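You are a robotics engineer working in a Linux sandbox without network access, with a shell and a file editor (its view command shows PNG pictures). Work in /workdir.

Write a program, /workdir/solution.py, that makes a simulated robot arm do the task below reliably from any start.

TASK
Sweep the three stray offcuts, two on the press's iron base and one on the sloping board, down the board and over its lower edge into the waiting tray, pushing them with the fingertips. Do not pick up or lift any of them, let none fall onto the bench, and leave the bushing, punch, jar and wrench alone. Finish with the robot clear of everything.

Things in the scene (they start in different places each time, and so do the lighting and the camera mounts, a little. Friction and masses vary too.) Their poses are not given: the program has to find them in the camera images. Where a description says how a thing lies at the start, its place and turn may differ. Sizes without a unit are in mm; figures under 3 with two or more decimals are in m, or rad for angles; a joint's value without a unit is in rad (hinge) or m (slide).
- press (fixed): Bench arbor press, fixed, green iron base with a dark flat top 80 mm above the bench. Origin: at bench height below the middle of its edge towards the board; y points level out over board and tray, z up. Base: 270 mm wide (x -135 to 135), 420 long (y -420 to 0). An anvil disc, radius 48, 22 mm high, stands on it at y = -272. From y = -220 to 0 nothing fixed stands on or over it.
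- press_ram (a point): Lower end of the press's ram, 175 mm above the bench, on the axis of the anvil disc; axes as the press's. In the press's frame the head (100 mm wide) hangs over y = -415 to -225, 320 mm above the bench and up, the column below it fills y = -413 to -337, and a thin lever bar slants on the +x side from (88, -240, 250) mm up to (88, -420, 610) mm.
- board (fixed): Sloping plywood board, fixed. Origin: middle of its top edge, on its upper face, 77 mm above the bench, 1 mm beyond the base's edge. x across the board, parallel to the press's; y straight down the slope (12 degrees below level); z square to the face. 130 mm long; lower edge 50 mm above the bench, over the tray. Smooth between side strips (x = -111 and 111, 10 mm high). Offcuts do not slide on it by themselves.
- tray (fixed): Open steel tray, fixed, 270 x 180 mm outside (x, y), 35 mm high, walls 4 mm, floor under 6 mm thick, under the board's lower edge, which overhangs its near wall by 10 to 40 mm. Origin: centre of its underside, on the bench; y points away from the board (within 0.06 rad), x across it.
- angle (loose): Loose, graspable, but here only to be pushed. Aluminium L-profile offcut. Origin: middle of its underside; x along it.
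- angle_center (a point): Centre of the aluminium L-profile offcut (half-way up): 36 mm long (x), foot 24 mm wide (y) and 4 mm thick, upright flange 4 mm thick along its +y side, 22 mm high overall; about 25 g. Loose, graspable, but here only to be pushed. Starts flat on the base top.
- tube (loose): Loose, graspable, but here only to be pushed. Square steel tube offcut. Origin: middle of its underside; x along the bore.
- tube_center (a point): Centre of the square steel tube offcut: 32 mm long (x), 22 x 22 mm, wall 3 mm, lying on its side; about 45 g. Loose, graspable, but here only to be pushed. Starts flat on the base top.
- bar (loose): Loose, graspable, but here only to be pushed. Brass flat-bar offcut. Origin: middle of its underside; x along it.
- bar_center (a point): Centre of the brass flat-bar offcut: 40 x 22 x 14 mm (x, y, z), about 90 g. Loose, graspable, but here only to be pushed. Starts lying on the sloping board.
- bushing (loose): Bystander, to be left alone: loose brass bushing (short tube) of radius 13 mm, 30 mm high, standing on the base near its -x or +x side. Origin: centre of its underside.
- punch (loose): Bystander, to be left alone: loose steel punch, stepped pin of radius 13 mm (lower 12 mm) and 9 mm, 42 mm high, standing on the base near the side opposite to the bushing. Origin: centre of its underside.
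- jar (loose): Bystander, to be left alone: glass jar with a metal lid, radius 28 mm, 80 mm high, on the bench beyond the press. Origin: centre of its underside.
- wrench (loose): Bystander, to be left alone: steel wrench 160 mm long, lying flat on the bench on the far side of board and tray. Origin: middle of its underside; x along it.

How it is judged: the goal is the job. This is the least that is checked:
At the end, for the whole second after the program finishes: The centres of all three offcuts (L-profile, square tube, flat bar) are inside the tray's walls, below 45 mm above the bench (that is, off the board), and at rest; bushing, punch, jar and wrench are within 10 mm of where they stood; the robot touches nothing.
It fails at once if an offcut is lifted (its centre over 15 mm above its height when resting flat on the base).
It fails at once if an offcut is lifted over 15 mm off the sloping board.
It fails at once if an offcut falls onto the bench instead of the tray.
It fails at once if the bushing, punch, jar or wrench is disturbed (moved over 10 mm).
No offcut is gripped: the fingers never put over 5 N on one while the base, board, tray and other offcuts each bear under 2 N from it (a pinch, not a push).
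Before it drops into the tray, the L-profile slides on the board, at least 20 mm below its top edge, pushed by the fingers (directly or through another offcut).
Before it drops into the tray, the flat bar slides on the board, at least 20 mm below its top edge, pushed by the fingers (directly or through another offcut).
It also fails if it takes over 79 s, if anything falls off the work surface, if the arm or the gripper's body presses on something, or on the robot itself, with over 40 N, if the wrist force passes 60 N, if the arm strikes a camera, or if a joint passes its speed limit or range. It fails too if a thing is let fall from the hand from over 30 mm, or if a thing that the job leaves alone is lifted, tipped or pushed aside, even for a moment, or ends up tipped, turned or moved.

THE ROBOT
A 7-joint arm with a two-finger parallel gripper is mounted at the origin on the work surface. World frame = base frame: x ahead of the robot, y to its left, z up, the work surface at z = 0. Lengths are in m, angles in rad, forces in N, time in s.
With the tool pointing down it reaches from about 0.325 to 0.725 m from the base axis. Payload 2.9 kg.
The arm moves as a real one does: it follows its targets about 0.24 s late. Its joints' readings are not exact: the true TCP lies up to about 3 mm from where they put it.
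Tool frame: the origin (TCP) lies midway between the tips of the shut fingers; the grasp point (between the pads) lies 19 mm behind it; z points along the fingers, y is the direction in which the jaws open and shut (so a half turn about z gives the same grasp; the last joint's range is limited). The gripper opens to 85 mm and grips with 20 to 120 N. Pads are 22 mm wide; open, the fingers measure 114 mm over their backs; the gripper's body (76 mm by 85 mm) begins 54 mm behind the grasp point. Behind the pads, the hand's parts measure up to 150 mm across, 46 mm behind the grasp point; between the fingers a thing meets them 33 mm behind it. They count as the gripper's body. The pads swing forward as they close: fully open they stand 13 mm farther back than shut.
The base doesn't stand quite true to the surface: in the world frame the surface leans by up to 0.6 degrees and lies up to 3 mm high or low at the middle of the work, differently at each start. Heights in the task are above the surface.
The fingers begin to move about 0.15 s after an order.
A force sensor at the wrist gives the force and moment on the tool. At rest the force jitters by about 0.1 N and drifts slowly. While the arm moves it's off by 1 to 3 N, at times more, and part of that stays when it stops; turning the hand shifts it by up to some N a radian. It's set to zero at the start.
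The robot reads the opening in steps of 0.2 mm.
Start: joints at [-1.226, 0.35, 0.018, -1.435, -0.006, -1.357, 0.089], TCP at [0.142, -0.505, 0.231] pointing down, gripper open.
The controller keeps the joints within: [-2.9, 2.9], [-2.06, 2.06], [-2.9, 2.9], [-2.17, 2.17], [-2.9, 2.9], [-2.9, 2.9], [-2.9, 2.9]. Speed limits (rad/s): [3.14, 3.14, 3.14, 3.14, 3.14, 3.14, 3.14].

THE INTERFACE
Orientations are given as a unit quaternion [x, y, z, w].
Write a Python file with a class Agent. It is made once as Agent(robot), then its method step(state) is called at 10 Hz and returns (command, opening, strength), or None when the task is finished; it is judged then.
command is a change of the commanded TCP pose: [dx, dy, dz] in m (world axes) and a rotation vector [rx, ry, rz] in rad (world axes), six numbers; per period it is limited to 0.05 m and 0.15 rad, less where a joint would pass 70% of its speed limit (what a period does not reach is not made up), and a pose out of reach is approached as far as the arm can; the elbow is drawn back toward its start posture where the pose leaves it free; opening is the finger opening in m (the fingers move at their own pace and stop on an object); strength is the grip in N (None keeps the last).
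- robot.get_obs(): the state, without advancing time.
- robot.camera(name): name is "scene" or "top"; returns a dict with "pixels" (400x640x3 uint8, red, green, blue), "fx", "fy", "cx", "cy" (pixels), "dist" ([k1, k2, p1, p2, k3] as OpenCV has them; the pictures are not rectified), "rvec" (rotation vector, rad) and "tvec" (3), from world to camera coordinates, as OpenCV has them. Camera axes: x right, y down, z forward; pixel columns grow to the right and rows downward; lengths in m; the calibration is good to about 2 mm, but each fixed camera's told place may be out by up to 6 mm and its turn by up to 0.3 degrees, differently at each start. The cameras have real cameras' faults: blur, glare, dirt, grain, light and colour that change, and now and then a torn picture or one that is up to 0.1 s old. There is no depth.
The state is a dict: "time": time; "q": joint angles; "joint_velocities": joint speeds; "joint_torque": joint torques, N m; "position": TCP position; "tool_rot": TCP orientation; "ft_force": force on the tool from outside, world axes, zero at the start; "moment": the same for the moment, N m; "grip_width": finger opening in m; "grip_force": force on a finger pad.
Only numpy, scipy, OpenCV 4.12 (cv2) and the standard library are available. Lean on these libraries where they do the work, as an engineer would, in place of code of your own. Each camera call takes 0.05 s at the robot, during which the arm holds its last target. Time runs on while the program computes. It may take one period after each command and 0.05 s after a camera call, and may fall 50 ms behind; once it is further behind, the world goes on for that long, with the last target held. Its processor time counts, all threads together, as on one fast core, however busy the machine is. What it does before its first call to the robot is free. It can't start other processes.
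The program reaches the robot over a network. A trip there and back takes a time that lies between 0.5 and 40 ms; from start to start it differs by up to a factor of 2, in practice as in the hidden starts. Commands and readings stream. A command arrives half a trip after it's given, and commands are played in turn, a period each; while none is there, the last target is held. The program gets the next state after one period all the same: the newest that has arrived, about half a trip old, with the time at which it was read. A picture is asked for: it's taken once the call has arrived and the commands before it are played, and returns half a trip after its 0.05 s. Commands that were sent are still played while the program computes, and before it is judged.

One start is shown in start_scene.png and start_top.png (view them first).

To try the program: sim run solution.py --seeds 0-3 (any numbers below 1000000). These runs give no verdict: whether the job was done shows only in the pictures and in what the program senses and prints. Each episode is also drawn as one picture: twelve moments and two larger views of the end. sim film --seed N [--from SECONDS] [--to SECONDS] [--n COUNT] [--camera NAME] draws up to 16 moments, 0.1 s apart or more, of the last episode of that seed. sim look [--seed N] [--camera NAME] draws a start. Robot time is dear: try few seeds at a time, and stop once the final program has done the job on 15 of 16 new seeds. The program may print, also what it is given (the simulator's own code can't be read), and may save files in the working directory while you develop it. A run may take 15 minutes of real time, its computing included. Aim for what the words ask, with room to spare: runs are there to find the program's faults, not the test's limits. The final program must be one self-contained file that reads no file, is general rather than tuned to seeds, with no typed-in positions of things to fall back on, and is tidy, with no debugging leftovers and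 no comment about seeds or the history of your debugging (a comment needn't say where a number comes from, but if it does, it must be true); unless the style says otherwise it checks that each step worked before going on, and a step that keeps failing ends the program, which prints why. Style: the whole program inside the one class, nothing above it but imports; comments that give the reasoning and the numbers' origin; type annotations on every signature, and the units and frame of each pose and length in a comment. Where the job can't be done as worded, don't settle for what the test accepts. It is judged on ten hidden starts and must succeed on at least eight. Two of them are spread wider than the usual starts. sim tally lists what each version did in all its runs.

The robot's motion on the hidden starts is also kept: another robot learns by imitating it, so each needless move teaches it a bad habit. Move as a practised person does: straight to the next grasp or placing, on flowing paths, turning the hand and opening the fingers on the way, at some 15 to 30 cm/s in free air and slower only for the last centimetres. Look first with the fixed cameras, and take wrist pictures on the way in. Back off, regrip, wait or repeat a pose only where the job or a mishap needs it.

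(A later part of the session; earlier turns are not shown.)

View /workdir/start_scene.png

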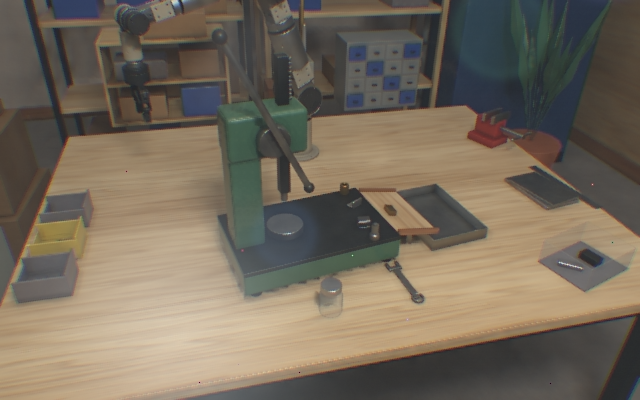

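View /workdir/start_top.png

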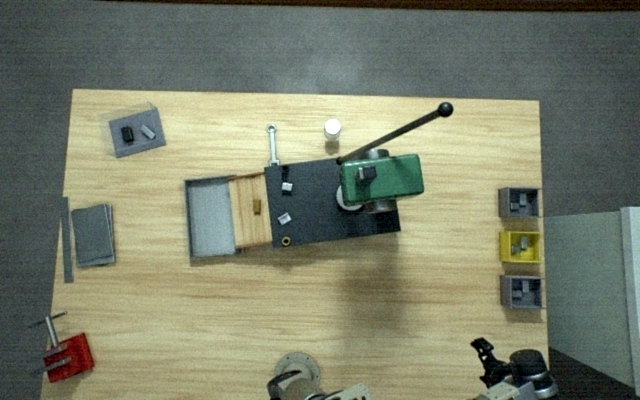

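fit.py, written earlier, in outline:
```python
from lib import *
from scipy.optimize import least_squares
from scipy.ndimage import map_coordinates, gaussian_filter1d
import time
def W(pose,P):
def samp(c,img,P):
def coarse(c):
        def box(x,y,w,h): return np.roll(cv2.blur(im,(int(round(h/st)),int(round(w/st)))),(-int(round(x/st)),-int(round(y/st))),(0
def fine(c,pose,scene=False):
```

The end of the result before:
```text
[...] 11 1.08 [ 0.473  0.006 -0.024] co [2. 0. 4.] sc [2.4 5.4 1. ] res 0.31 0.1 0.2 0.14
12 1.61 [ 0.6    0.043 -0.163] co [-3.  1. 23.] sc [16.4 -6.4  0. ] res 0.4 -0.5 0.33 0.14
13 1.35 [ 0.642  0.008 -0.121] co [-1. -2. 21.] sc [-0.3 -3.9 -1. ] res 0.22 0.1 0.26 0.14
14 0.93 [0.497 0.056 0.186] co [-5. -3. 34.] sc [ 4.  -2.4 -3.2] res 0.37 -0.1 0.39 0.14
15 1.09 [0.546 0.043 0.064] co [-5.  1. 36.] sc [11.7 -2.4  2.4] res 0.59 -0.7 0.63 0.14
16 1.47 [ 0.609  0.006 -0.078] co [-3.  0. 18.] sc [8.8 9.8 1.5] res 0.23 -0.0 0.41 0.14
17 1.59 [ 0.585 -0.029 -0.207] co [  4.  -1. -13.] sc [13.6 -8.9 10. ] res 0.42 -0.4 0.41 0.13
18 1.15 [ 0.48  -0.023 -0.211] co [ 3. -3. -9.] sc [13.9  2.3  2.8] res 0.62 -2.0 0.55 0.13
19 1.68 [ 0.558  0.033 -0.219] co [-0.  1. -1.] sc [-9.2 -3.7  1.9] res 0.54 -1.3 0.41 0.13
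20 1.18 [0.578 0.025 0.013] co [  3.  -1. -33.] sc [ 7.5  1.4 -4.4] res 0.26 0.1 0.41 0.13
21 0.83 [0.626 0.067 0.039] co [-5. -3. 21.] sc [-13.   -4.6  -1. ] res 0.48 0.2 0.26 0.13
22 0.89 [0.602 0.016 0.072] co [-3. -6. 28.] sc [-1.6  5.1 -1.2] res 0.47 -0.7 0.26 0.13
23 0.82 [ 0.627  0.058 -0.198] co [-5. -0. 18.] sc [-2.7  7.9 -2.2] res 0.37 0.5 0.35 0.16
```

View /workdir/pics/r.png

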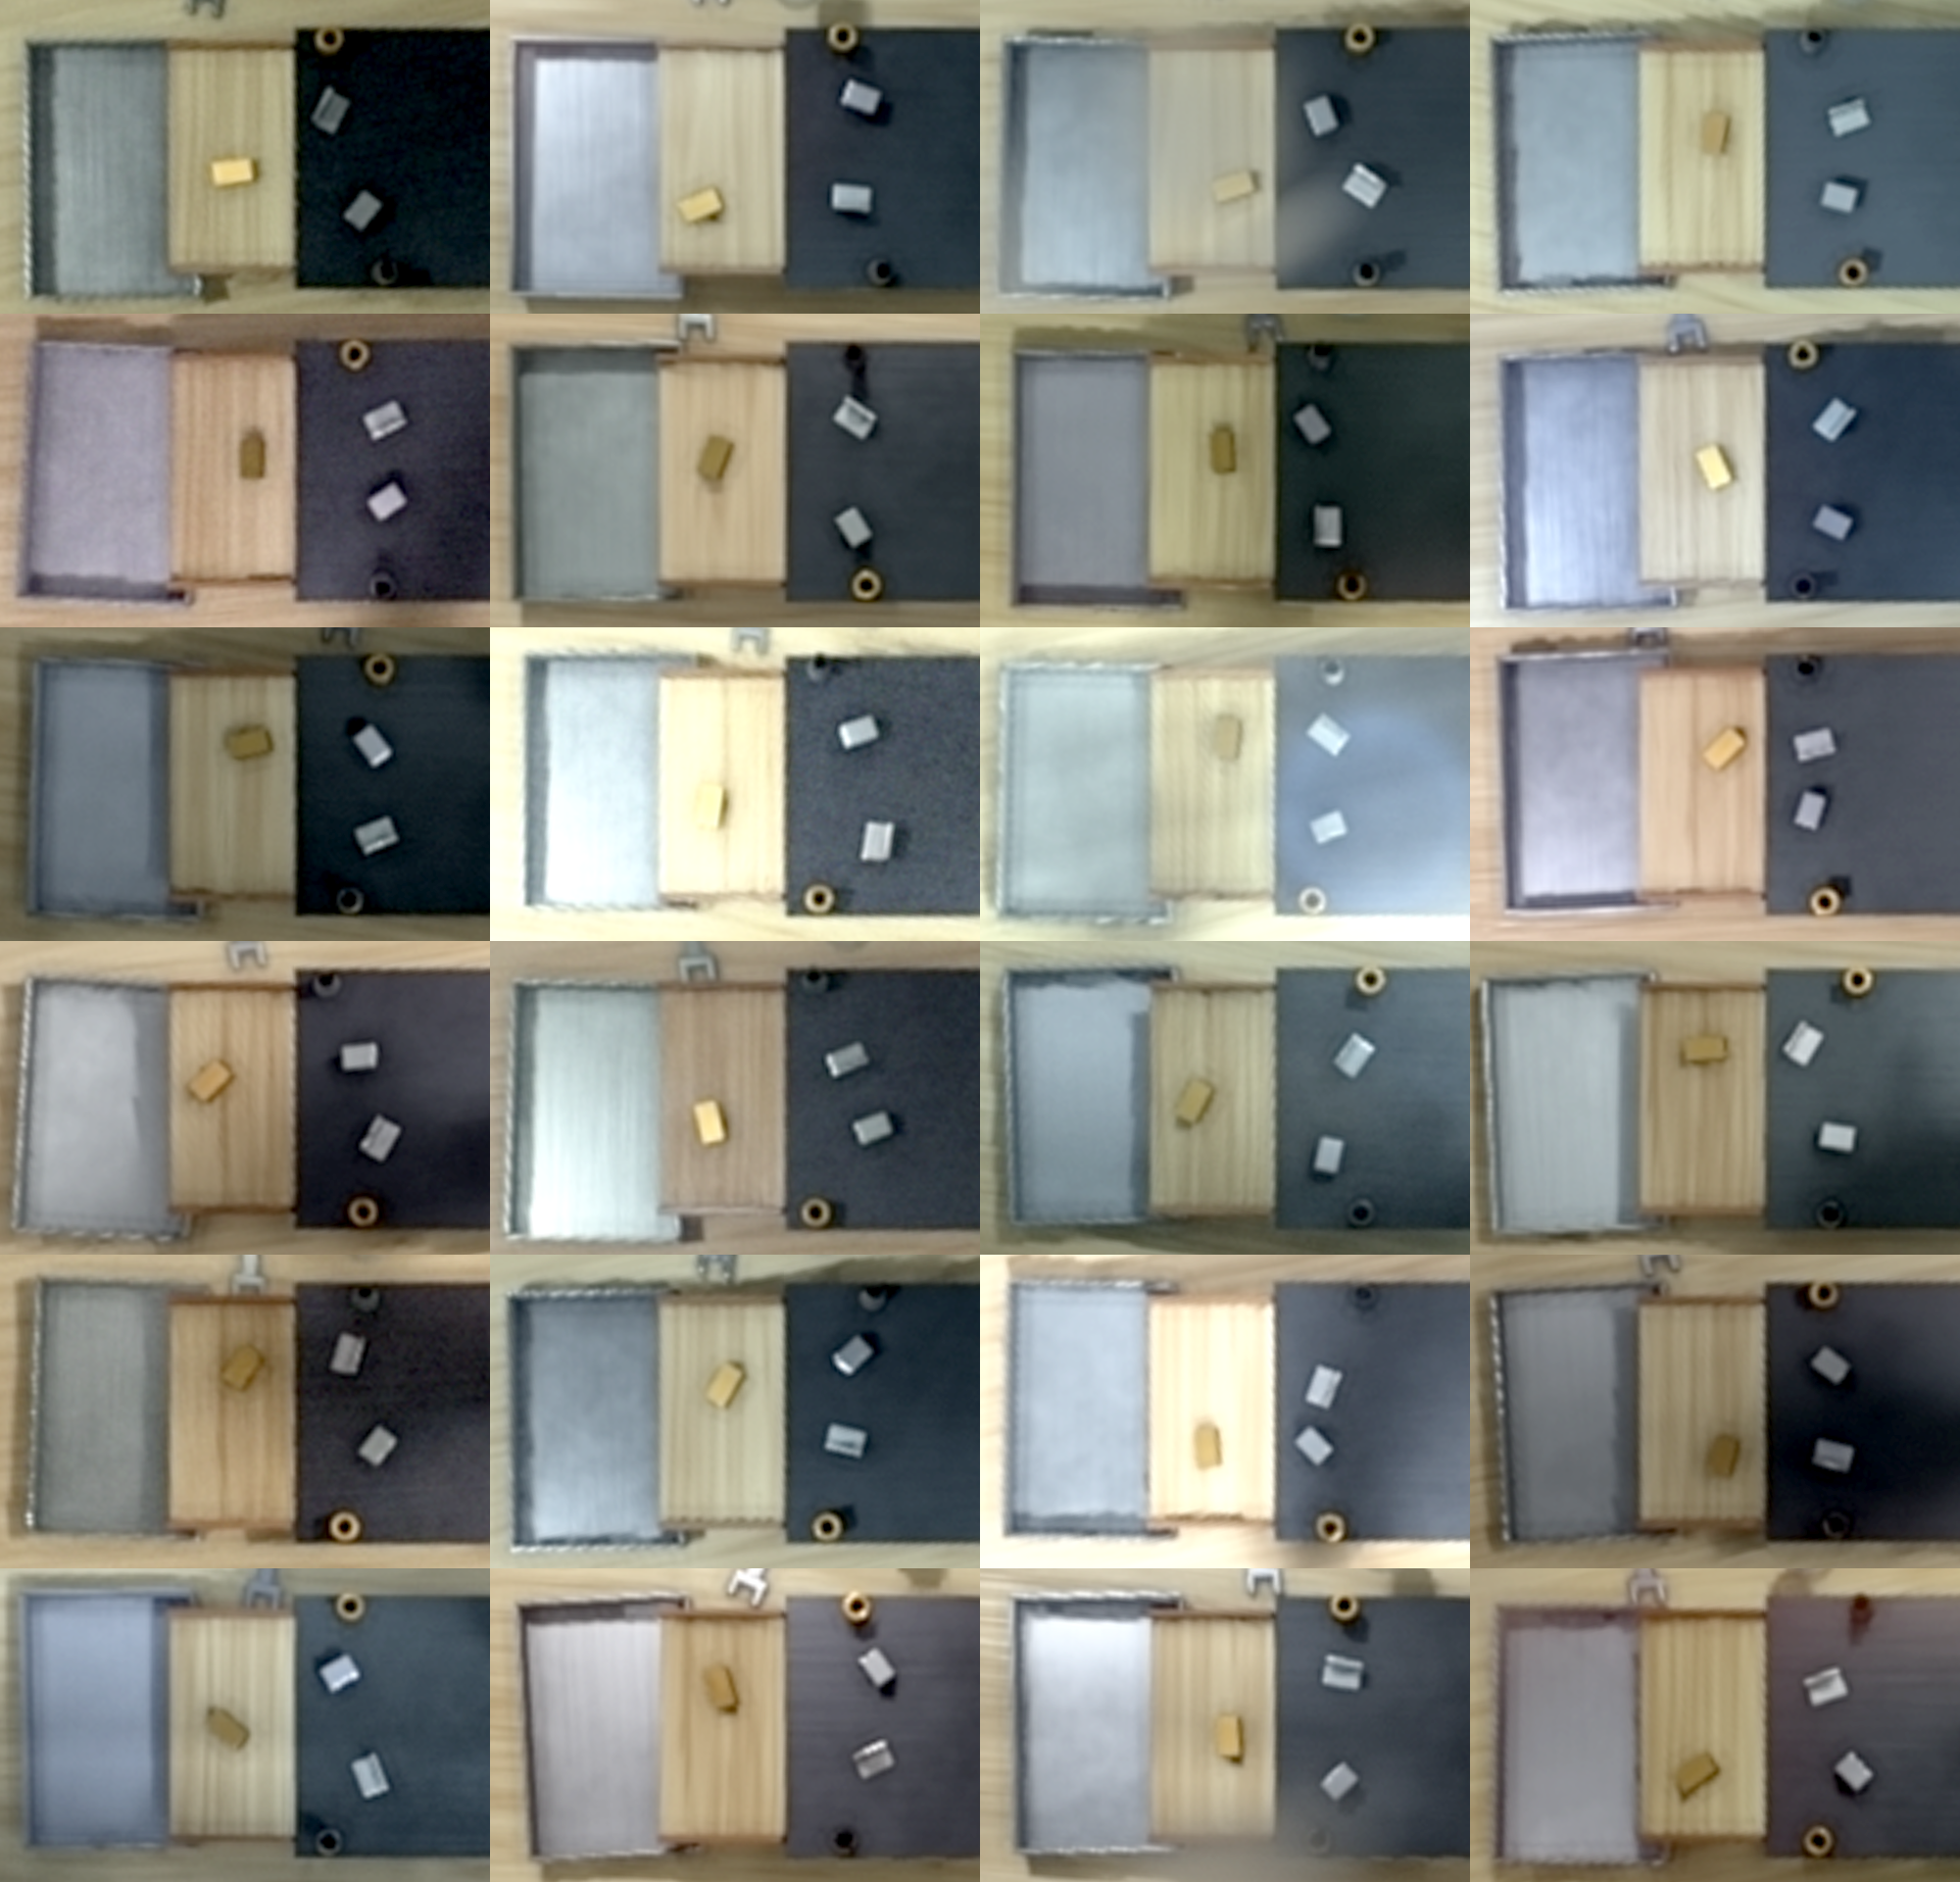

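```bash
cd /workdir; cat > v3.py <<'E'
from fit import *
T=[]
for f in fs:
    o=load(f)
    Y,X=np.meshgrid(np.arange(.12,-.12,-.001),np.arange(.12,-.12,-.001))
    im=samp(o['top'],o['top']['pixels'],np.stack([X,Y,X*0+.01],-1))[:,:,::-1]
    T.append((255*(im/255)**.7).astype(np.uint8))
cv2.imwrite('pics/r.png',np.vstack([np.hstack(T[i:i+6]) for i in range(0,24,6)]))
o=load(fs[3]); cv2.imwrite('pics/s.png',cv2.resize(o['scene']['pixels'][0:200,80:380,::-1],None,fx=4,fy=4,interpolation=cv2.INTER_CUBIC))
E
python3 v3.py
```

View /workdir/pics/r.png

View /workdir/pics/s.png

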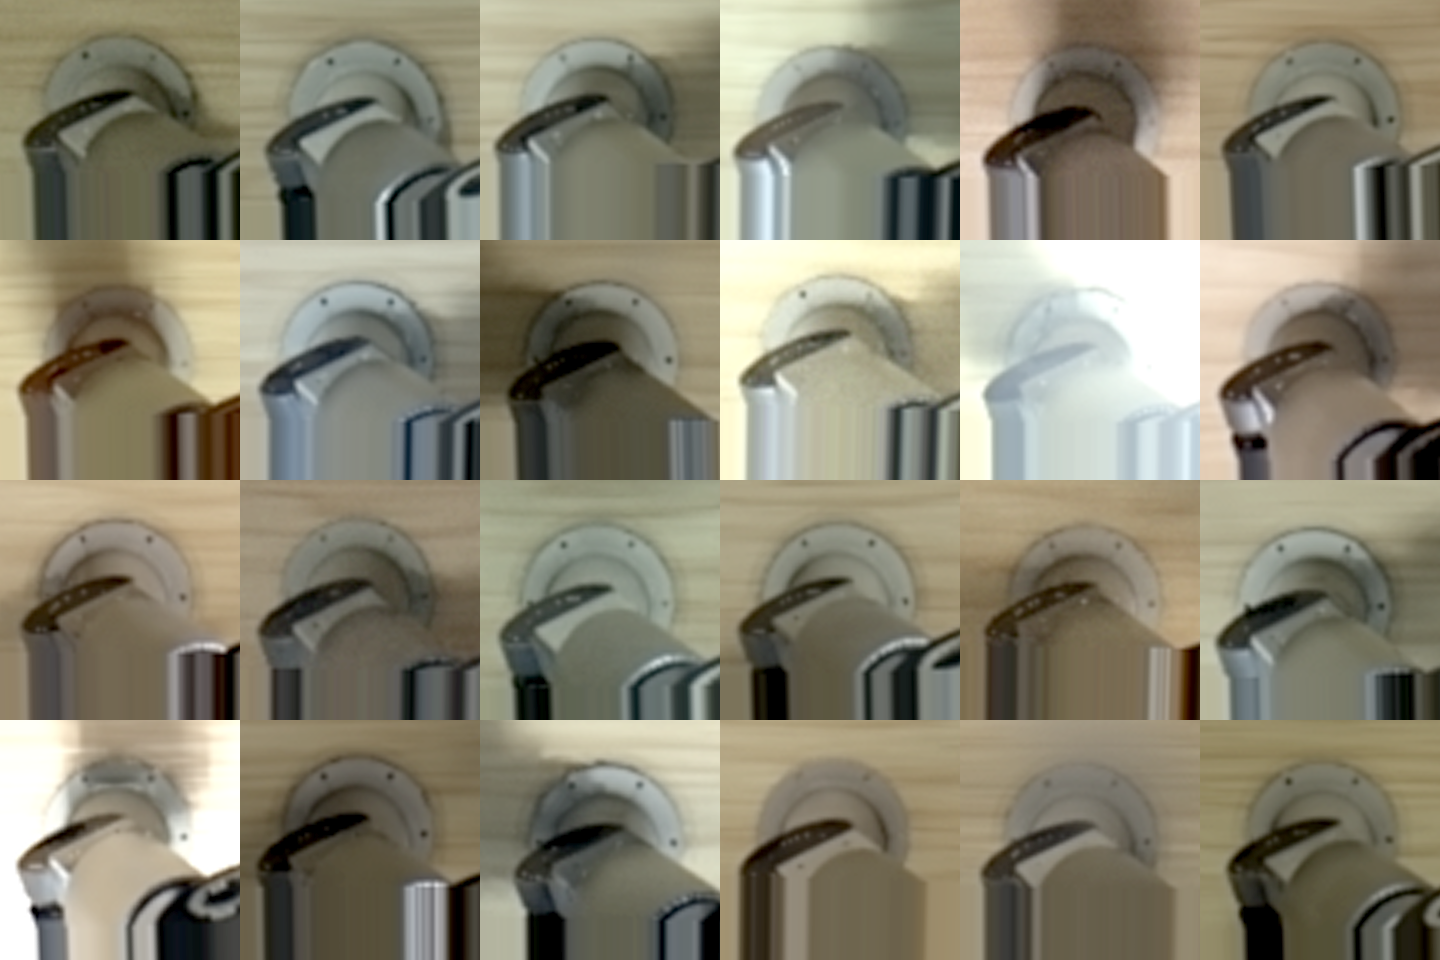

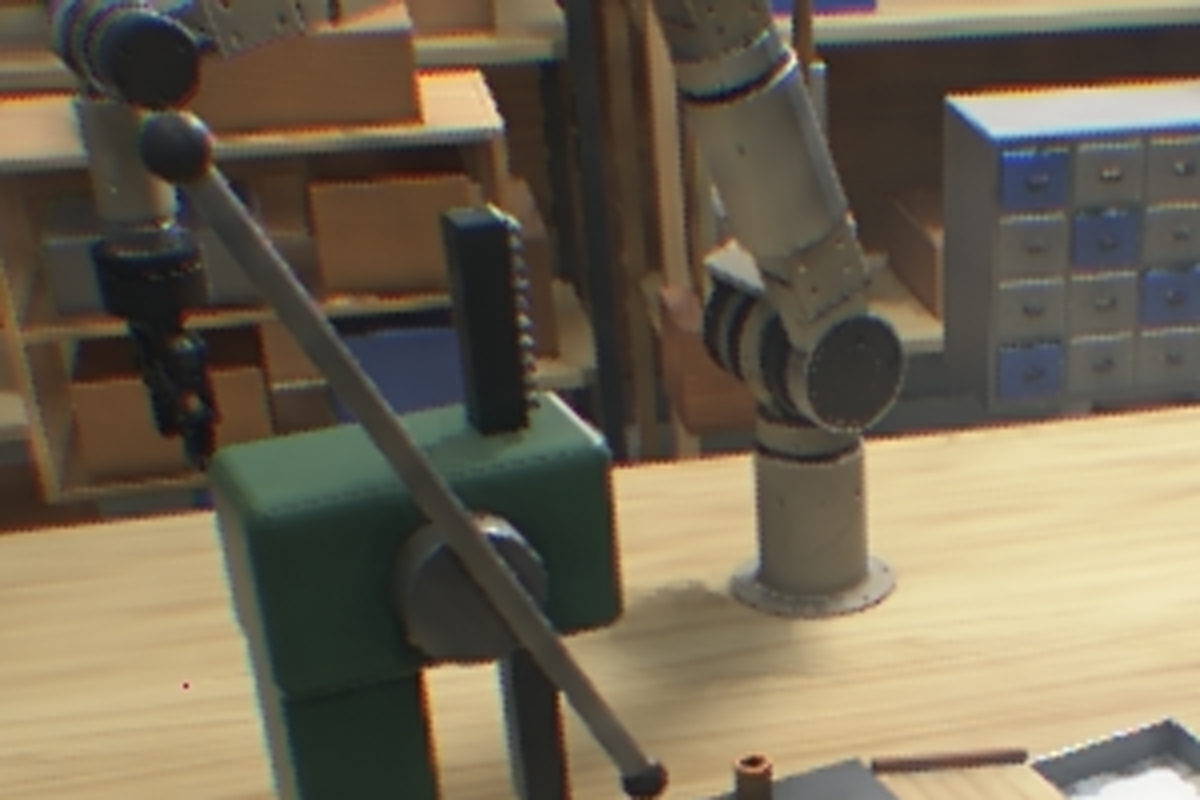

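```bash
cd /workdir; mkdir -p logs; cat > exp1.py <<'E'
import numpy as np, pickle, sys, cv2
from scipy.spatial.transform import Rotation as Rot
E
sed -n '2,5p' lib.py | sed -n '2,4p' >> exp1.py; sed -n '6p' lib.py >> exp1.py; sed -n "2,/^if __name__/p" fit.py | head -n -1 >> exp1.py; cat >> exp1.py <<'E'
class Agent:
    def __init__(s,r): s.r=r; s.g=None; s.log=[]
    def step(s,st):
        s.st=st
        if s.g is None: s.g=s.run()
        c=next(s.g,None)
        if c is None: pickle.dump(s.log,open('logs/e1.pkl','wb'))
        return c
    def go(s,p,R=None):
        R=s.R if R is None else R
        c=np.r_[p-s.p,(R*s.R.inv()).as_rotvec()]; s.p=np.array(p); s.R=R
        s.log.append((s.st,s.p,s.R.as_quat()))
        return c,.018,20
    def line(s,p,R,T):
        p0,R0=s.p,s.R; n=int(T*10)
        for i in range(1,n+1):
            u=i/n; u=u*u*(3-2*u)
            yield s.go(p0+(p-p0)*u,Rot.from_rotvec((R*R0.inv()).as_rotvec()*u)*R0)
    def run(s):
        c=s.r.camera('top'); pose,_=fine(c,coarse(c)[1]); print(pose)
        s.p=s.st['position']; s.R=Rot.from_quat(s.st['tool_rot'])
        R=Rot.from_euler('z',pose[2])*Rot.from_quat([0,1,0,0])*Rot.from_euler('z',np.pi/2)
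        if R.as_matrix()[0,1]>0: R=R*Rot.from_euler('z',np.pi)
        yield from s.line(W(pose,[-.25,-.1,.22]),R,2.5)
        yield from s.line(W(pose,[0,-.14,.14]),R,1.5)
        yield from s.line(W(pose,[0,-.14,.092]),R,.8)
        for i in range(5): yield s.go(s.p)
        f0=s.st['ft_force'][2]
        while s.st['ft_force'][2]-f0<3 and s.p[2]>.065: yield s.go(s.p-[0,0,.0007])
        for i in range(8): yield s.go(s.p)
        for i in range(16): yield s.go(s.p+[0,0,.0003])
        for i in range(4): yield s.go(s.p)
        yield from s.line(W(pose,[0,-.14,.14]),R,.8)
        yield from s.line(W(pose,[0,.16,.14]),R,2)
        yield from s.line(W(pose,[0,.14,.06]),Rot.from_rotvec(W((0,0,pose[2]),[-.21,0,0]))*R,1)
        for i in range(5): yield s.go(s.p)
        cv2.imwrite('pics/e.png',np.vstack([cv2.resize(s.r.camera(n)['pixels'][50:330,130:530,::-1],None,fx=3,fy=3,interpolation=cv2.INTER_CUBIC) for n in('top','scene')]))
E
head -12 exp1.py; sim run exp1.py --seeds 1; python3 -c "
import pickle,numpy as np
np.set_printoptions(precision=2,suppress=True,linewidth=200)
for st,p,q in pickle.load(open('logs/e1.pkl','rb')): print(round(st['time'],2),p*1e3,(st['position']-p)*1e3,st['ft_force'],round(st['grip_width']*1e3,1))
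"
```

```text
import numpy as np, pickle, sys, cv2
from scipy.spatial.transform import Rotation as Rot
def proj(c,P):
    R=cv2.Rodrigues(np.array(c['rvec']))[0]; X=P@R.T+c['tvec']; x=X[...,0]/X[...,2]; y=X[...,1]/X[...,2]
    r=x*x+y*y; k=c['dist']; g=1+k[0]*r+k[1]*r*r+k[4]*r**3
    return np.stack([c['fx']*x*g+c['cx'],c['fy']*y*g+c['cy']],-1)
from scipy.optimize import least_squares
from scipy.ndimage import map_coordinates, gaussian_filter1d
import time
def W(pose,P):
    c,s=np.cos(pose[2]),np.sin(pose[2]); P=np.asarray(P,float)
    return np.stack([pose[0]+c*P[...,0]-s*P[...,1],pose[1]+s*P[...,0]+c*P[...,1],P[...,2]],-1)
seed 1: ran (17.03 s, 0.17 s of it while the program computed)
  peaks (forces smoothed over 0.04 s; joint_speed as a share of its limit): {'wrist_N': 12.95, 'joint_speed': 0.19}
  printed:
    [ 0.5793649  -0.0313902   0.22360406]
seed 1 drawn, picture: /workdir/pics/film_25_1.png
1 run
0.0 [ 143.78 -501.53  225.54] [-1.   -1.49  0.03] [0. 0. 0.] 85.4
0.21 [ 146.68 -497.22  225.47] [-3.99 -5.84  0.18] [-0.25 -0.02  0.18] 85.4
0.31 [ 151.32 -490.35  225.35] [ -8.51 -12.68   0.32] [-0.6   0.13  0.38] 79.8
0.41 [ 157.52 -481.15  225.19] [-13.   -21.31   1.85] [-0.07 -0.77  1.14] 66.2
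0.51 [ 165.13 -469.87  224.99] [-18.67 -29.22   3.89] [-0.56  0.2   1.29] 51.5
0.61 [ 173.98 -456.76  224.76] [-23.3  -36.27   5.05] [-0.37  0.14  0.43] 36.1
0.71 [ 183.9  -442.05  224.5 ] [-27.45 -42.64   5.88] [-0.34 -0.24 -0.2 ] 20.3
0.81 [ 194.73 -426.    224.22] [-31.26 -48.33   6.43] [-0.27 -0.39  0.93] 18.0
0.91 [ 206.3  -408.85  223.92] [-35.   -53.38   6.82] [-0.48  0.47  0.21] 18.0
1.01 [ 218.45 -390.84  223.61] [-38.58 -57.78   7.11] [-0.97 -0.66  1.26] 18.0
1.11 [ 231.01 -372.22  223.28] [-40.6  -61.14   7.28] [-0.97  0.06  0.26] 18.0
1.21 [ 243.82 -353.23  222.95] [-42.05 -63.68   7.42] [-0.18  0.08 -0.17] 18.0
1.31 [ 256.71 -334.12  222.62] [-42.97 -65.39   7.53] [-0.79  0.25  1.87] 18.0
1.41 [ 269.52 -315.13  222.28] [-43.37 -66.27   7.6 ] [0.46 0.16 0.56] 18.0
1.51 [ 282.09 -296.51  221.96] [-43.25 -66.33   7.63] [-0.39  0.14  0.92] 18.0
1.61 [ 294.24 -278.5   221.65] [-42.62 -65.56   7.64] [-1.02  1.82 -0.29] 18.0
1.71 [ 305.81 -261.35  221.35] [-41.47 -63.96   7.62] [-0.85 -0.4   0.15] 18.0
1.81 [ 316.64 -245.3   221.07] [-39.82 -61.54   7.58] [-0.65  0.93  1.57] 18.0
1.91 [ 326.56 -230.59  220.81] [-37.65 -58.29   7.52] [0.32 0.58 1.48] 18.0
2.01 [ 335.4  -217.48  220.58] [-34.94 -54.17   7.44] [-0.14 -0.1   0.43] 18.0
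2.11 [ 343.01 -206.2   220.38] [-31.56 -49.03   7.34] [-0.65  0.42  0.52] 18.0
2.21 [ 349.22 -197.    220.22] [-27.35 -42.64   7.23] [0.58 1.16 0.19] 18.0
2.31 [ 353.86 -190.13  220.1 ] [-22.21 -34.72   7.11] [0.64 0.08 1.39] 18.0
2.41 [ 356.76 -185.83  220.03] [-16.97 -26.49   6.99] [-0.06 -0.48  1.17] 18.0
2.51 [ 357.76 -184.34  220.  ] [-11.79 -18.22   6.96] [-0.2   0.84  1.12] 18.0
2.61 [ 360.98 -184.13  218.98] [-10.59 -11.08   8.02] [-0.13  0.44  1.33] 18.0
2.71 [ 370.04 -183.54  216.11] [-16.82  -6.69  10.9 ] [-0.21 -0.46  1.14] 18.0
2.81 [ 384.04 -182.63  211.68] [-28.64  -4.07  13.58] [-0.42  0.21  0.84] 18.0
2.91 [ 402.08 -181.45  205.97] [-42.94  -4.59  17.69] [-0.73 -0.17  0.76] 18.0
3.01 [ 423.26 -180.08  199.26] [-55.75  -6.92  22.13] [-1.21  0.18  0.75] 18.0
3.11 [ 446.69 -178.55  191.84] [-67.53 -10.05  25.93] [-0.22 -0.75  0.68] 18.0
3.21 [ 471.47 -176.94  183.99] [-77.09 -13.1   28.82] [ 0.26 -0.31 -0.59] 18.0
3.31 [ 496.7  -175.3   176.01] [-83.45 -14.98  30.86] [-0.89  0.63  0.56] 18.0
3.41 [ 521.48 -173.69  168.16] [-86.13 -15.33  31.98] [ 0.33 -0.39  1.03] 18.0
3.51 [ 544.91 -172.17  160.74] [-85.99 -15.74  32.11] [-1.48 -0.06  1.2 ] 18.0
3.61 [ 566.09 -170.79  154.03] [-82.58 -15.95  31.17] [-0.12  0.04 -0.7 ] 18.0
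3.71 [ 584.13 -169.61  148.32] [-75.18 -15.89  29.19] [-0.01 -0.25  0.51] 18.0
3.81 [ 598.13 -168.7   143.89] [-65.5  -14.54  26.12] [ 0.27 -0.48  0.72] 18.0
3.91 [ 607.19 -168.11  141.02] [-52.43 -11.75  21.96] [-1.33 -0.05  0.01] 18.0
4.01 [ 610.41 -167.9   140.  ] [-36.1   -8.98  16.8 ] [-0.43  0.58 -0.27] 18.0
4.11 [ 610.41 -167.9   137.94] [-20.81  -6.61  13.86] [0.53 0.15 0.49] 18.0
4.21 [ 610.41 -167.9   132.5 ] [-10.6   -4.46  15.73] [ 0.58 -0.38  0.61] 18.0
4.31 [ 610.41 -167.9   124.81] [-4.81 -2.21 21.12] [0.61 0.   0.7 ] 18.0
4.41 [ 610.41 -167.9   116.  ] [-2.43 -0.99 27.09] [-0.2   0.11  1.48] 18.0
4.51 [ 610.41 -167.9   107.19] [-1.97 -1.92 31.57] [-0.35  0.21  0.91] 18.0
4.61 [ 610.41 -167.9    99.5 ] [ 0.96 -3.91 34.72] [ 0.58 -0.22  1.73] 18.0
4.71 [ 610.41 -167.9    94.06] [ 1.02 -4.11 31.99] [ 0.39 -0.96  0.52] 18.0
4.81 [ 610.41 -167.9    92.  ] [ 0.23 -3.84 25.19] [-0.17  0.04  0.98] 18.0
4.91 [ 610.41 -167.9    92.  ] [-0.27 -3.49 17.53] [-0.34 -0.14  0.45] 18.0
5.01 [ 610.41 -167.9    92.  ] [-0.54 -3.07 11.99] [-0.49 -0.11  0.81] 18.0
5.11 [ 610.41 -167.9    92.  ] [-0.63 -2.75  8.81] [-0.11  0.1   0.74] 18.0
5.21 [ 610.41 -167.9    92.  ] [-0.65 -2.59  7.26] [-0.11  0.15  0.82] 18.0
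5.31 [ 610.41 -167.9    92.  ] [-0.69 -2.49  6.51] [-0.27  0.14  0.9 ] 18.0
5.41 [ 610.41 -167.9    91.3 ] [-0.89 -2.4   6.7 ] [-0.29 -0.03  0.75] 18.0
5.51 [ 610.41 -167.9    90.6 ] [-1.18 -2.32  6.97] [-0.19 -0.    0.95] 18.0
5.61 [ 610.41 -167.9    89.9 ] [-1.39 -2.26  7.2 ] [-0.29  0.13  0.87] 18.0
5.71 [ 610.41 -167.9    89.2 ] [-1.51 -2.23  7.31] [-0.4  -0.05  0.63] 18.0
5.81 [ 610.41 -167.9    88.5 ] [-1.56 -2.22  7.37] [-0.39 -0.13  0.82] 18.0
5.91 [ 610.41 -167.9    87.8 ] [-1.57 -2.22  7.41] [-0.45  0.14  0.71] 18.0
6.01 [ 610.41 -167.9    87.1 ] [-1.54 -2.23  7.45] [-0.44 -0.02  0.91] 18.0
6.11 [ 610.41 -167.9    86.4 ] [-1.5  -2.25  7.5 ] [-0.33  0.18  0.85] 18.0
6.21 [ 610.41 -167.9    85.7 ] [-1.44 -2.26  7.55] [-0.4   0.07  0.92] 18.0
6.31 [ 610.41 -167.9    85.  ] [-1.37 -2.27  7.61] [-0.37 -0.    0.74] 18.0
6.41 [ 610.41 -167.9    84.3 ] [-1.29 -2.29  7.68] [-0.41  0.1   0.96] 18.0
6.51 [ 610.41 -167.9    83.6 ] [-1.21 -2.31  7.75] [-0.18 -0.1   0.78] 18.0
6.61 [ 610.41 -167.9    82.9 ] [-1.11 -2.34  7.83] [-0.25  0.06  0.64] 18.0
6.71 [ 610.41 -167.9    82.2 ] [-1.   -2.36  7.91] [-0.48 -0.24  1.12] 18.0
6.81 [ 610.41 -167.9    81.5 ] [-0.88 -2.39  8.01] [-0.18  0.15  0.61] 18.0
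6.91 [ 610.41 -167.9    80.8 ] [-0.76 -2.42  8.1 ] [-0.31  0.04  0.73] 18.0
7.01 [ 610.41 -167.9    80.1 ] [-0.63 -2.45  8.2 ] [-0.17 -0.02  0.83] 18.0
7.11 [ 610.41 -167.9    79.4 ] [-0.5  -2.49  8.32] [-0.2   0.24  0.95] 18.0
7.21 [ 610.41 -167.9    78.7 ] [-0.35 -2.51  8.43] [-0.31 -0.11  0.7 ] 18.0
7.31 [ 610.41 -167.9    78.  ] [-0.21 -2.56  8.55] [-0.36 -0.16  0.92] 18.0
7.41 [ 610.41 -167.9    77.3 ] [-0.05 -2.59  8.67] [-0.33 -0.29  0.95] 18.0
7.51 [ 610.41 -167.9    76.6 ] [ 0.12 -2.64  8.8 ] [-0.43 -0.22  0.99] 18.0
7.61 [ 610.41 -167.9    75.9 ] [ 0.29 -2.67  8.93] [-0.39 -0.01  0.73] 18.0
7.71 [ 610.41 -167.9    75.2 ] [ 0.46 -2.71  9.07] [-0.15 -0.02  0.95] 18.0
7.81 [ 610.41 -167.9    74.5 ] [-0.08 -2.58  8.64] [-0.32  0.12  1.11] 18.0
7.91 [ 610.41 -167.9    73.8 ] [-0.39 -2.51  8.39] [-0.22 -0.14  0.98] 18.0
8.01 [ 610.41 -167.9    73.1 ] [-0.57 -2.47  8.25] [-0.26  0.    1.06] 18.0
8.11 [ 610.41 -167.9    72.4 ] [-0.67 -2.44  8.17] [-0.15 -0.02  0.98] 18.0
8.21 [ 610.41 -167.9    71.7 ] [-0.74 -2.44  8.12] [-0.17  0.18  0.7 ] 18.0
8.31 [ 610.41 -167.9    71.  ] [-0.77 -2.42  8.35] [-0.5   0.24  2.37] 18.0
8.41 [ 610.41 -167.9    71.  ] [-0.77 -2.43  8.29] [-0.24  0.34  6.12] 18.0
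8.51 [ 610.41 -167.9    71.  ] [-0.77 -2.43  8.26] [-0.4   0.22  8.57] 18.0
8.61 [ 610.41 -167.9    71.  ] [-0.76 -2.43  8.24] [-1.01  0.51 10.28] 18.0
8.71 [ 610.41 -167.9    71.  ] [-0.76 -2.43  8.23] [-1.21  0.46 11.16] 18.0
8.81 [ 610.41 -167.9    71.  ] [-0.76 -2.43  8.23] [-1.16  0.6  11.76] 18.0
8.91 [ 610.41 -167.9    71.  ] [-0.76 -2.43  8.22] [-1.14  0.48 12.08] 18.0
9.01 [ 610.41 -167.9    71.  ] [-0.77 -2.43  8.21] [-1.03  0.45 12.46] 18.0
9.11 [ 610.41 -167.9    71.  ] [-0.78 -2.43  8.21] [-0.76  0.35 12.73] 18.0
9.21 [ 610.41 -167.9    71.3 ] [-0.78 -2.43  7.91] [-0.66  0.35 13.02] 18.0
9.31 [ 610.41 -167.9    71.6 ] [-0.78 -2.43  7.61] [-0.42  0.37 13.15] 18.0
9.41 [ 610.41 -167.9    71.9 ] [-0.78 -2.43  7.31] [-0.05  0.27 12.97] 18.0
9.51 [ 610.41 -167.9    72.2 ] [-0.79 -2.42  7.01] [ 0.12  0.11 12.66] 18.0
9.61 [ 610.41 -167.9    72.5 ] [-0.79 -2.43  6.72] [ 0.14  0.13 12.58] 18.0
9.71 [ 610.41 -167.9    72.8 ] [-0.79 -2.42  6.42] [ 0.17  0.09 12.48] 18.0
9.81 [ 610.41 -167.9    73.1 ] [-0.78 -2.43  6.12] [ 0.17  0.01 12.4 ] 18.0
9.91 [ 610.41 -167.9    73.4 ] [-0.79 -2.43  5.82] [ 0.13 -0.03 12.27] 18.0
10.01 [ 610.41 -167.9    73.7 ] [-0.79 -2.42  5.52] [ 0.13 -0.01 12.14] 18.0
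10.11 [ 610.41 -167.9    74.  ] [-0.79 -2.43  5.22] [ 0.03 -0.   12.18] 18.0
10.21 [ 610.41 -167.9    74.3 ] [-0.79 -2.42  4.92] [ 0.12 -0.01 12.05] 18.0
10.31 [ 610.41 -167.9    74.6 ] [-0.79 -2.43  4.63] [ 0.13 -0.07 11.87] 18.0
10.41 [ 610.41 -167.9    74.9 ] [-0.79 -2.42  4.32] [ 0.17 -0.06 11.85] 18.0
10.51 [ 610.41 -167.9    75.2 ] [-0.79 -2.43  4.03] [ 0.29 -0.12 11.78] 18.0
10.61 [ 610.41 -167.9    75.5 ] [-0.8  -2.42  3.73] [ 0.89 -0.32 11.23] 18.0
10.71 [ 610.41 -167.9    75.8 ] [-0.8  -2.43  3.46] [ 1.1  -0.45  9.1 ] 18.0
10.81 [ 610.41 -167.9    75.8 ] [-0.8  -2.42  3.47] [ 1.4  -0.63  7.92] 18.0
10.91 [ 610.41 -167.9    75.8 ] [-0.81 -2.42  3.49] [ 1.95 -0.7   6.89] 18.0
11.01 [ 610.41 -167.9    75.8 ] [-0.82 -2.42  3.5 ] [ 2.13 -0.82  6.03] 18.0
11.11 [ 610.41 -167.9    75.8 ] [-0.82 -2.42  3.51] [ 2.41 -0.8   5.59] 18.0
11.21 [ 610.41 -167.9    78.56] [-0.83 -2.42  0.75] [ 2.51 -0.91  5.32] 18.0
11.31 [ 610.41 -167.9    85.83] [-1.11 -2.32 -6.51] [ 2.15 -0.54  4.01] 18.0
11.41 [ 610.41 -167.9    96.11] [ -2.72  -1.74 -16.61] [0.3  0.11 0.28] 18.0
11.51 [ 610.41 -167.9   107.9 ] [ -3.3   -1.7  -26.76] [ 0.09 -0.43  0.38] 18.0
11.61 [ 610.41 -167.9   119.69] [ -3.21  -2.05 -33.45] [-0.85 -0.07 -0.09] 18.0
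11.71 [ 610.41 -167.9   129.97] [ -2.22  -2.74 -33.12] [-0.24 -0.78  0.35] 18.0
11.81 [ 610.41 -167.9   137.24] [ -1.62  -3.26 -28.37] [-0.16  0.3   0.78] 18.0
11.91 [ 610.41 -167.9   140.  ] [ -1.07  -2.85 -19.58] [-0.58  0.28  1.66] 18.0
12.01 [ 609.93 -165.78  140.  ] [-0.21 -4.48 -9.55] [ 0.8  -0.83  0.83] 18.0
12.11 [ 608.55 -159.71  140.  ] [  1.23 -10.43  -2.29] [0.04 0.1  0.42] 18.0
12.21 [ 606.37 -150.13  140.  ] [  3.01 -19.72   1.79] [-0.01  0.13  1.27] 18.0
12.31 [ 603.49 -137.48  140.  ] [  5.46 -32.1    4.44] [-0.05 -0.03  0.53] 18.0
12.41 [ 600.01 -122.2   140.  ] [  7.93 -46.18   7.33] [-0.78 -1.61  1.85] 18.0
12.51 [ 596.04 -104.72  140.  ] [  9.4  -52.55   6.98] [-1.27 -0.57  2.39] 18.0
12.61 [591.67 -85.48 140.  ] [ 12.76 -54.61   6.24] [-0.01  0.26  0.92] 18.0
12.71 [586.99 -64.93 140.  ] [ 14.4  -59.27   6.16] [-0.51 -0.75  1.96] 18.0
12.81 [582.12 -43.51 140.  ] [ 15.25 -65.12   6.14] [-0.13  0.01  0.77] 18.0
12.91 [577.15 -21.64 140.  ] [ 15.69 -70.77   6.12] [ 0.75 -0.13  1.06] 18.0
13.01 [572.17   0.23 140.  ] [ 16.04 -74.5    6.2 ] [-0.29 -1.43  1.75] 18.0
13.11 [567.3   21.66 140.  ] [ 16.45 -74.52   6.25] [-0.22  1.2   1.47] 18.0
13.21 [562.63  42.21 140.  ] [ 16.35 -73.76   6.32] [0.51 0.26 1.81] 18.0
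13.31 [558.25  61.44 140.  ] [ 15.83 -71.86   6.4 ] [0.81 0.9  0.53] 18.0
13.41 [554.28  78.92 140.  ] [ 14.94 -68.5    6.49] [-0.29 -0.56  0.15] 18.0
13.51 [550.8  94.2 140. ] [ 13.63 -63.14   6.57] [-0.36 -0.14  0.71] 18.0
13.61 [547.93 106.86 140.  ] [ 11.88 -54.96   6.57] [-0.1  -1.    0.64] 18.0
13.71 [545.75 116.44 140.  ] [  9.66 -44.7    6.55] [-0.57  0.72  0.25] 18.0
13.81 [544.37 122.51 140.  ] [  7.29 -35.67   6.48] [ 0.38 -0.67  0.45] 18.0
13.91 [543.89 124.63 140.  ] [  4.65 -24.86   6.18] [ 0.02 -0.03  0.61] 18.0
14.01 [544.01 124.08 137.76] [  2.15 -14.71   8.17] [ 0.03 -0.29  0.66] 18.0
14.11 [544.35 122.6  131.68] [ 0.28 -6.9  14.06] [-0.06 -0.12  0.97] 18.0
14.21 [544.84 120.41 122.72] [-1.18 -0.25 22.53] [-0.33  0.21  1.28] 18.0
14.31 [545.45 117.76 111.84] [-1.77  4.12 32.41] [-0.29  0.11  0.9 ] 18.0
14.41 [546.1  114.88 100.  ] [-1.71  5.48 40.46] [-0.27  0.34  1.54] 18.0
14.51 [546.76 111.99  88.16] [-2.23  6.32 43.53] [-0.47  0.66  0.35] 18.0
14.61 [547.36 109.34  77.28] [-2.54  6.59 43.65] [0.24 0.37 1.02] 18.0
14.71 [547.86 107.15  68.32] [-2.62  6.2  41.04] [-0.24  0.44  1.02] 18.0
14.81 [548.2  105.67  62.24] [-2.47  5.05 35.64] [-0.09  0.02  0.51] 18.0
14.91 [548.32 105.12  60.  ] [-2.13  3.19 27.31] [ 0.02 -0.12  1.27] 18.0
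15.01 [548.32 105.12  60.  ] [-1.73  1.1  18.52] [-0.18 -0.55  1.21] 18.0
15.11 [548.32 105.12  60.  ] [-1.41 -0.4  12.35] [-0.34 -0.42  0.86] 18.0
15.21 [548.32 105.12  60.  ] [-1.12 -1.38  8.91] [-0.41 -0.1   0.37] 18.0
15.31 [548.32 105.12  60.  ] [-0.88 -1.96  7.3 ] [-0.33  0.34  0.5 ] 18.0
15.41 [548.32 105.12  60.  ] [-0.77 -2.27  6.53] [-0.02  0.1   1.01] 18.0
```

View /workdir/pics/e.png

View /workdir/pics/film_25_1.png

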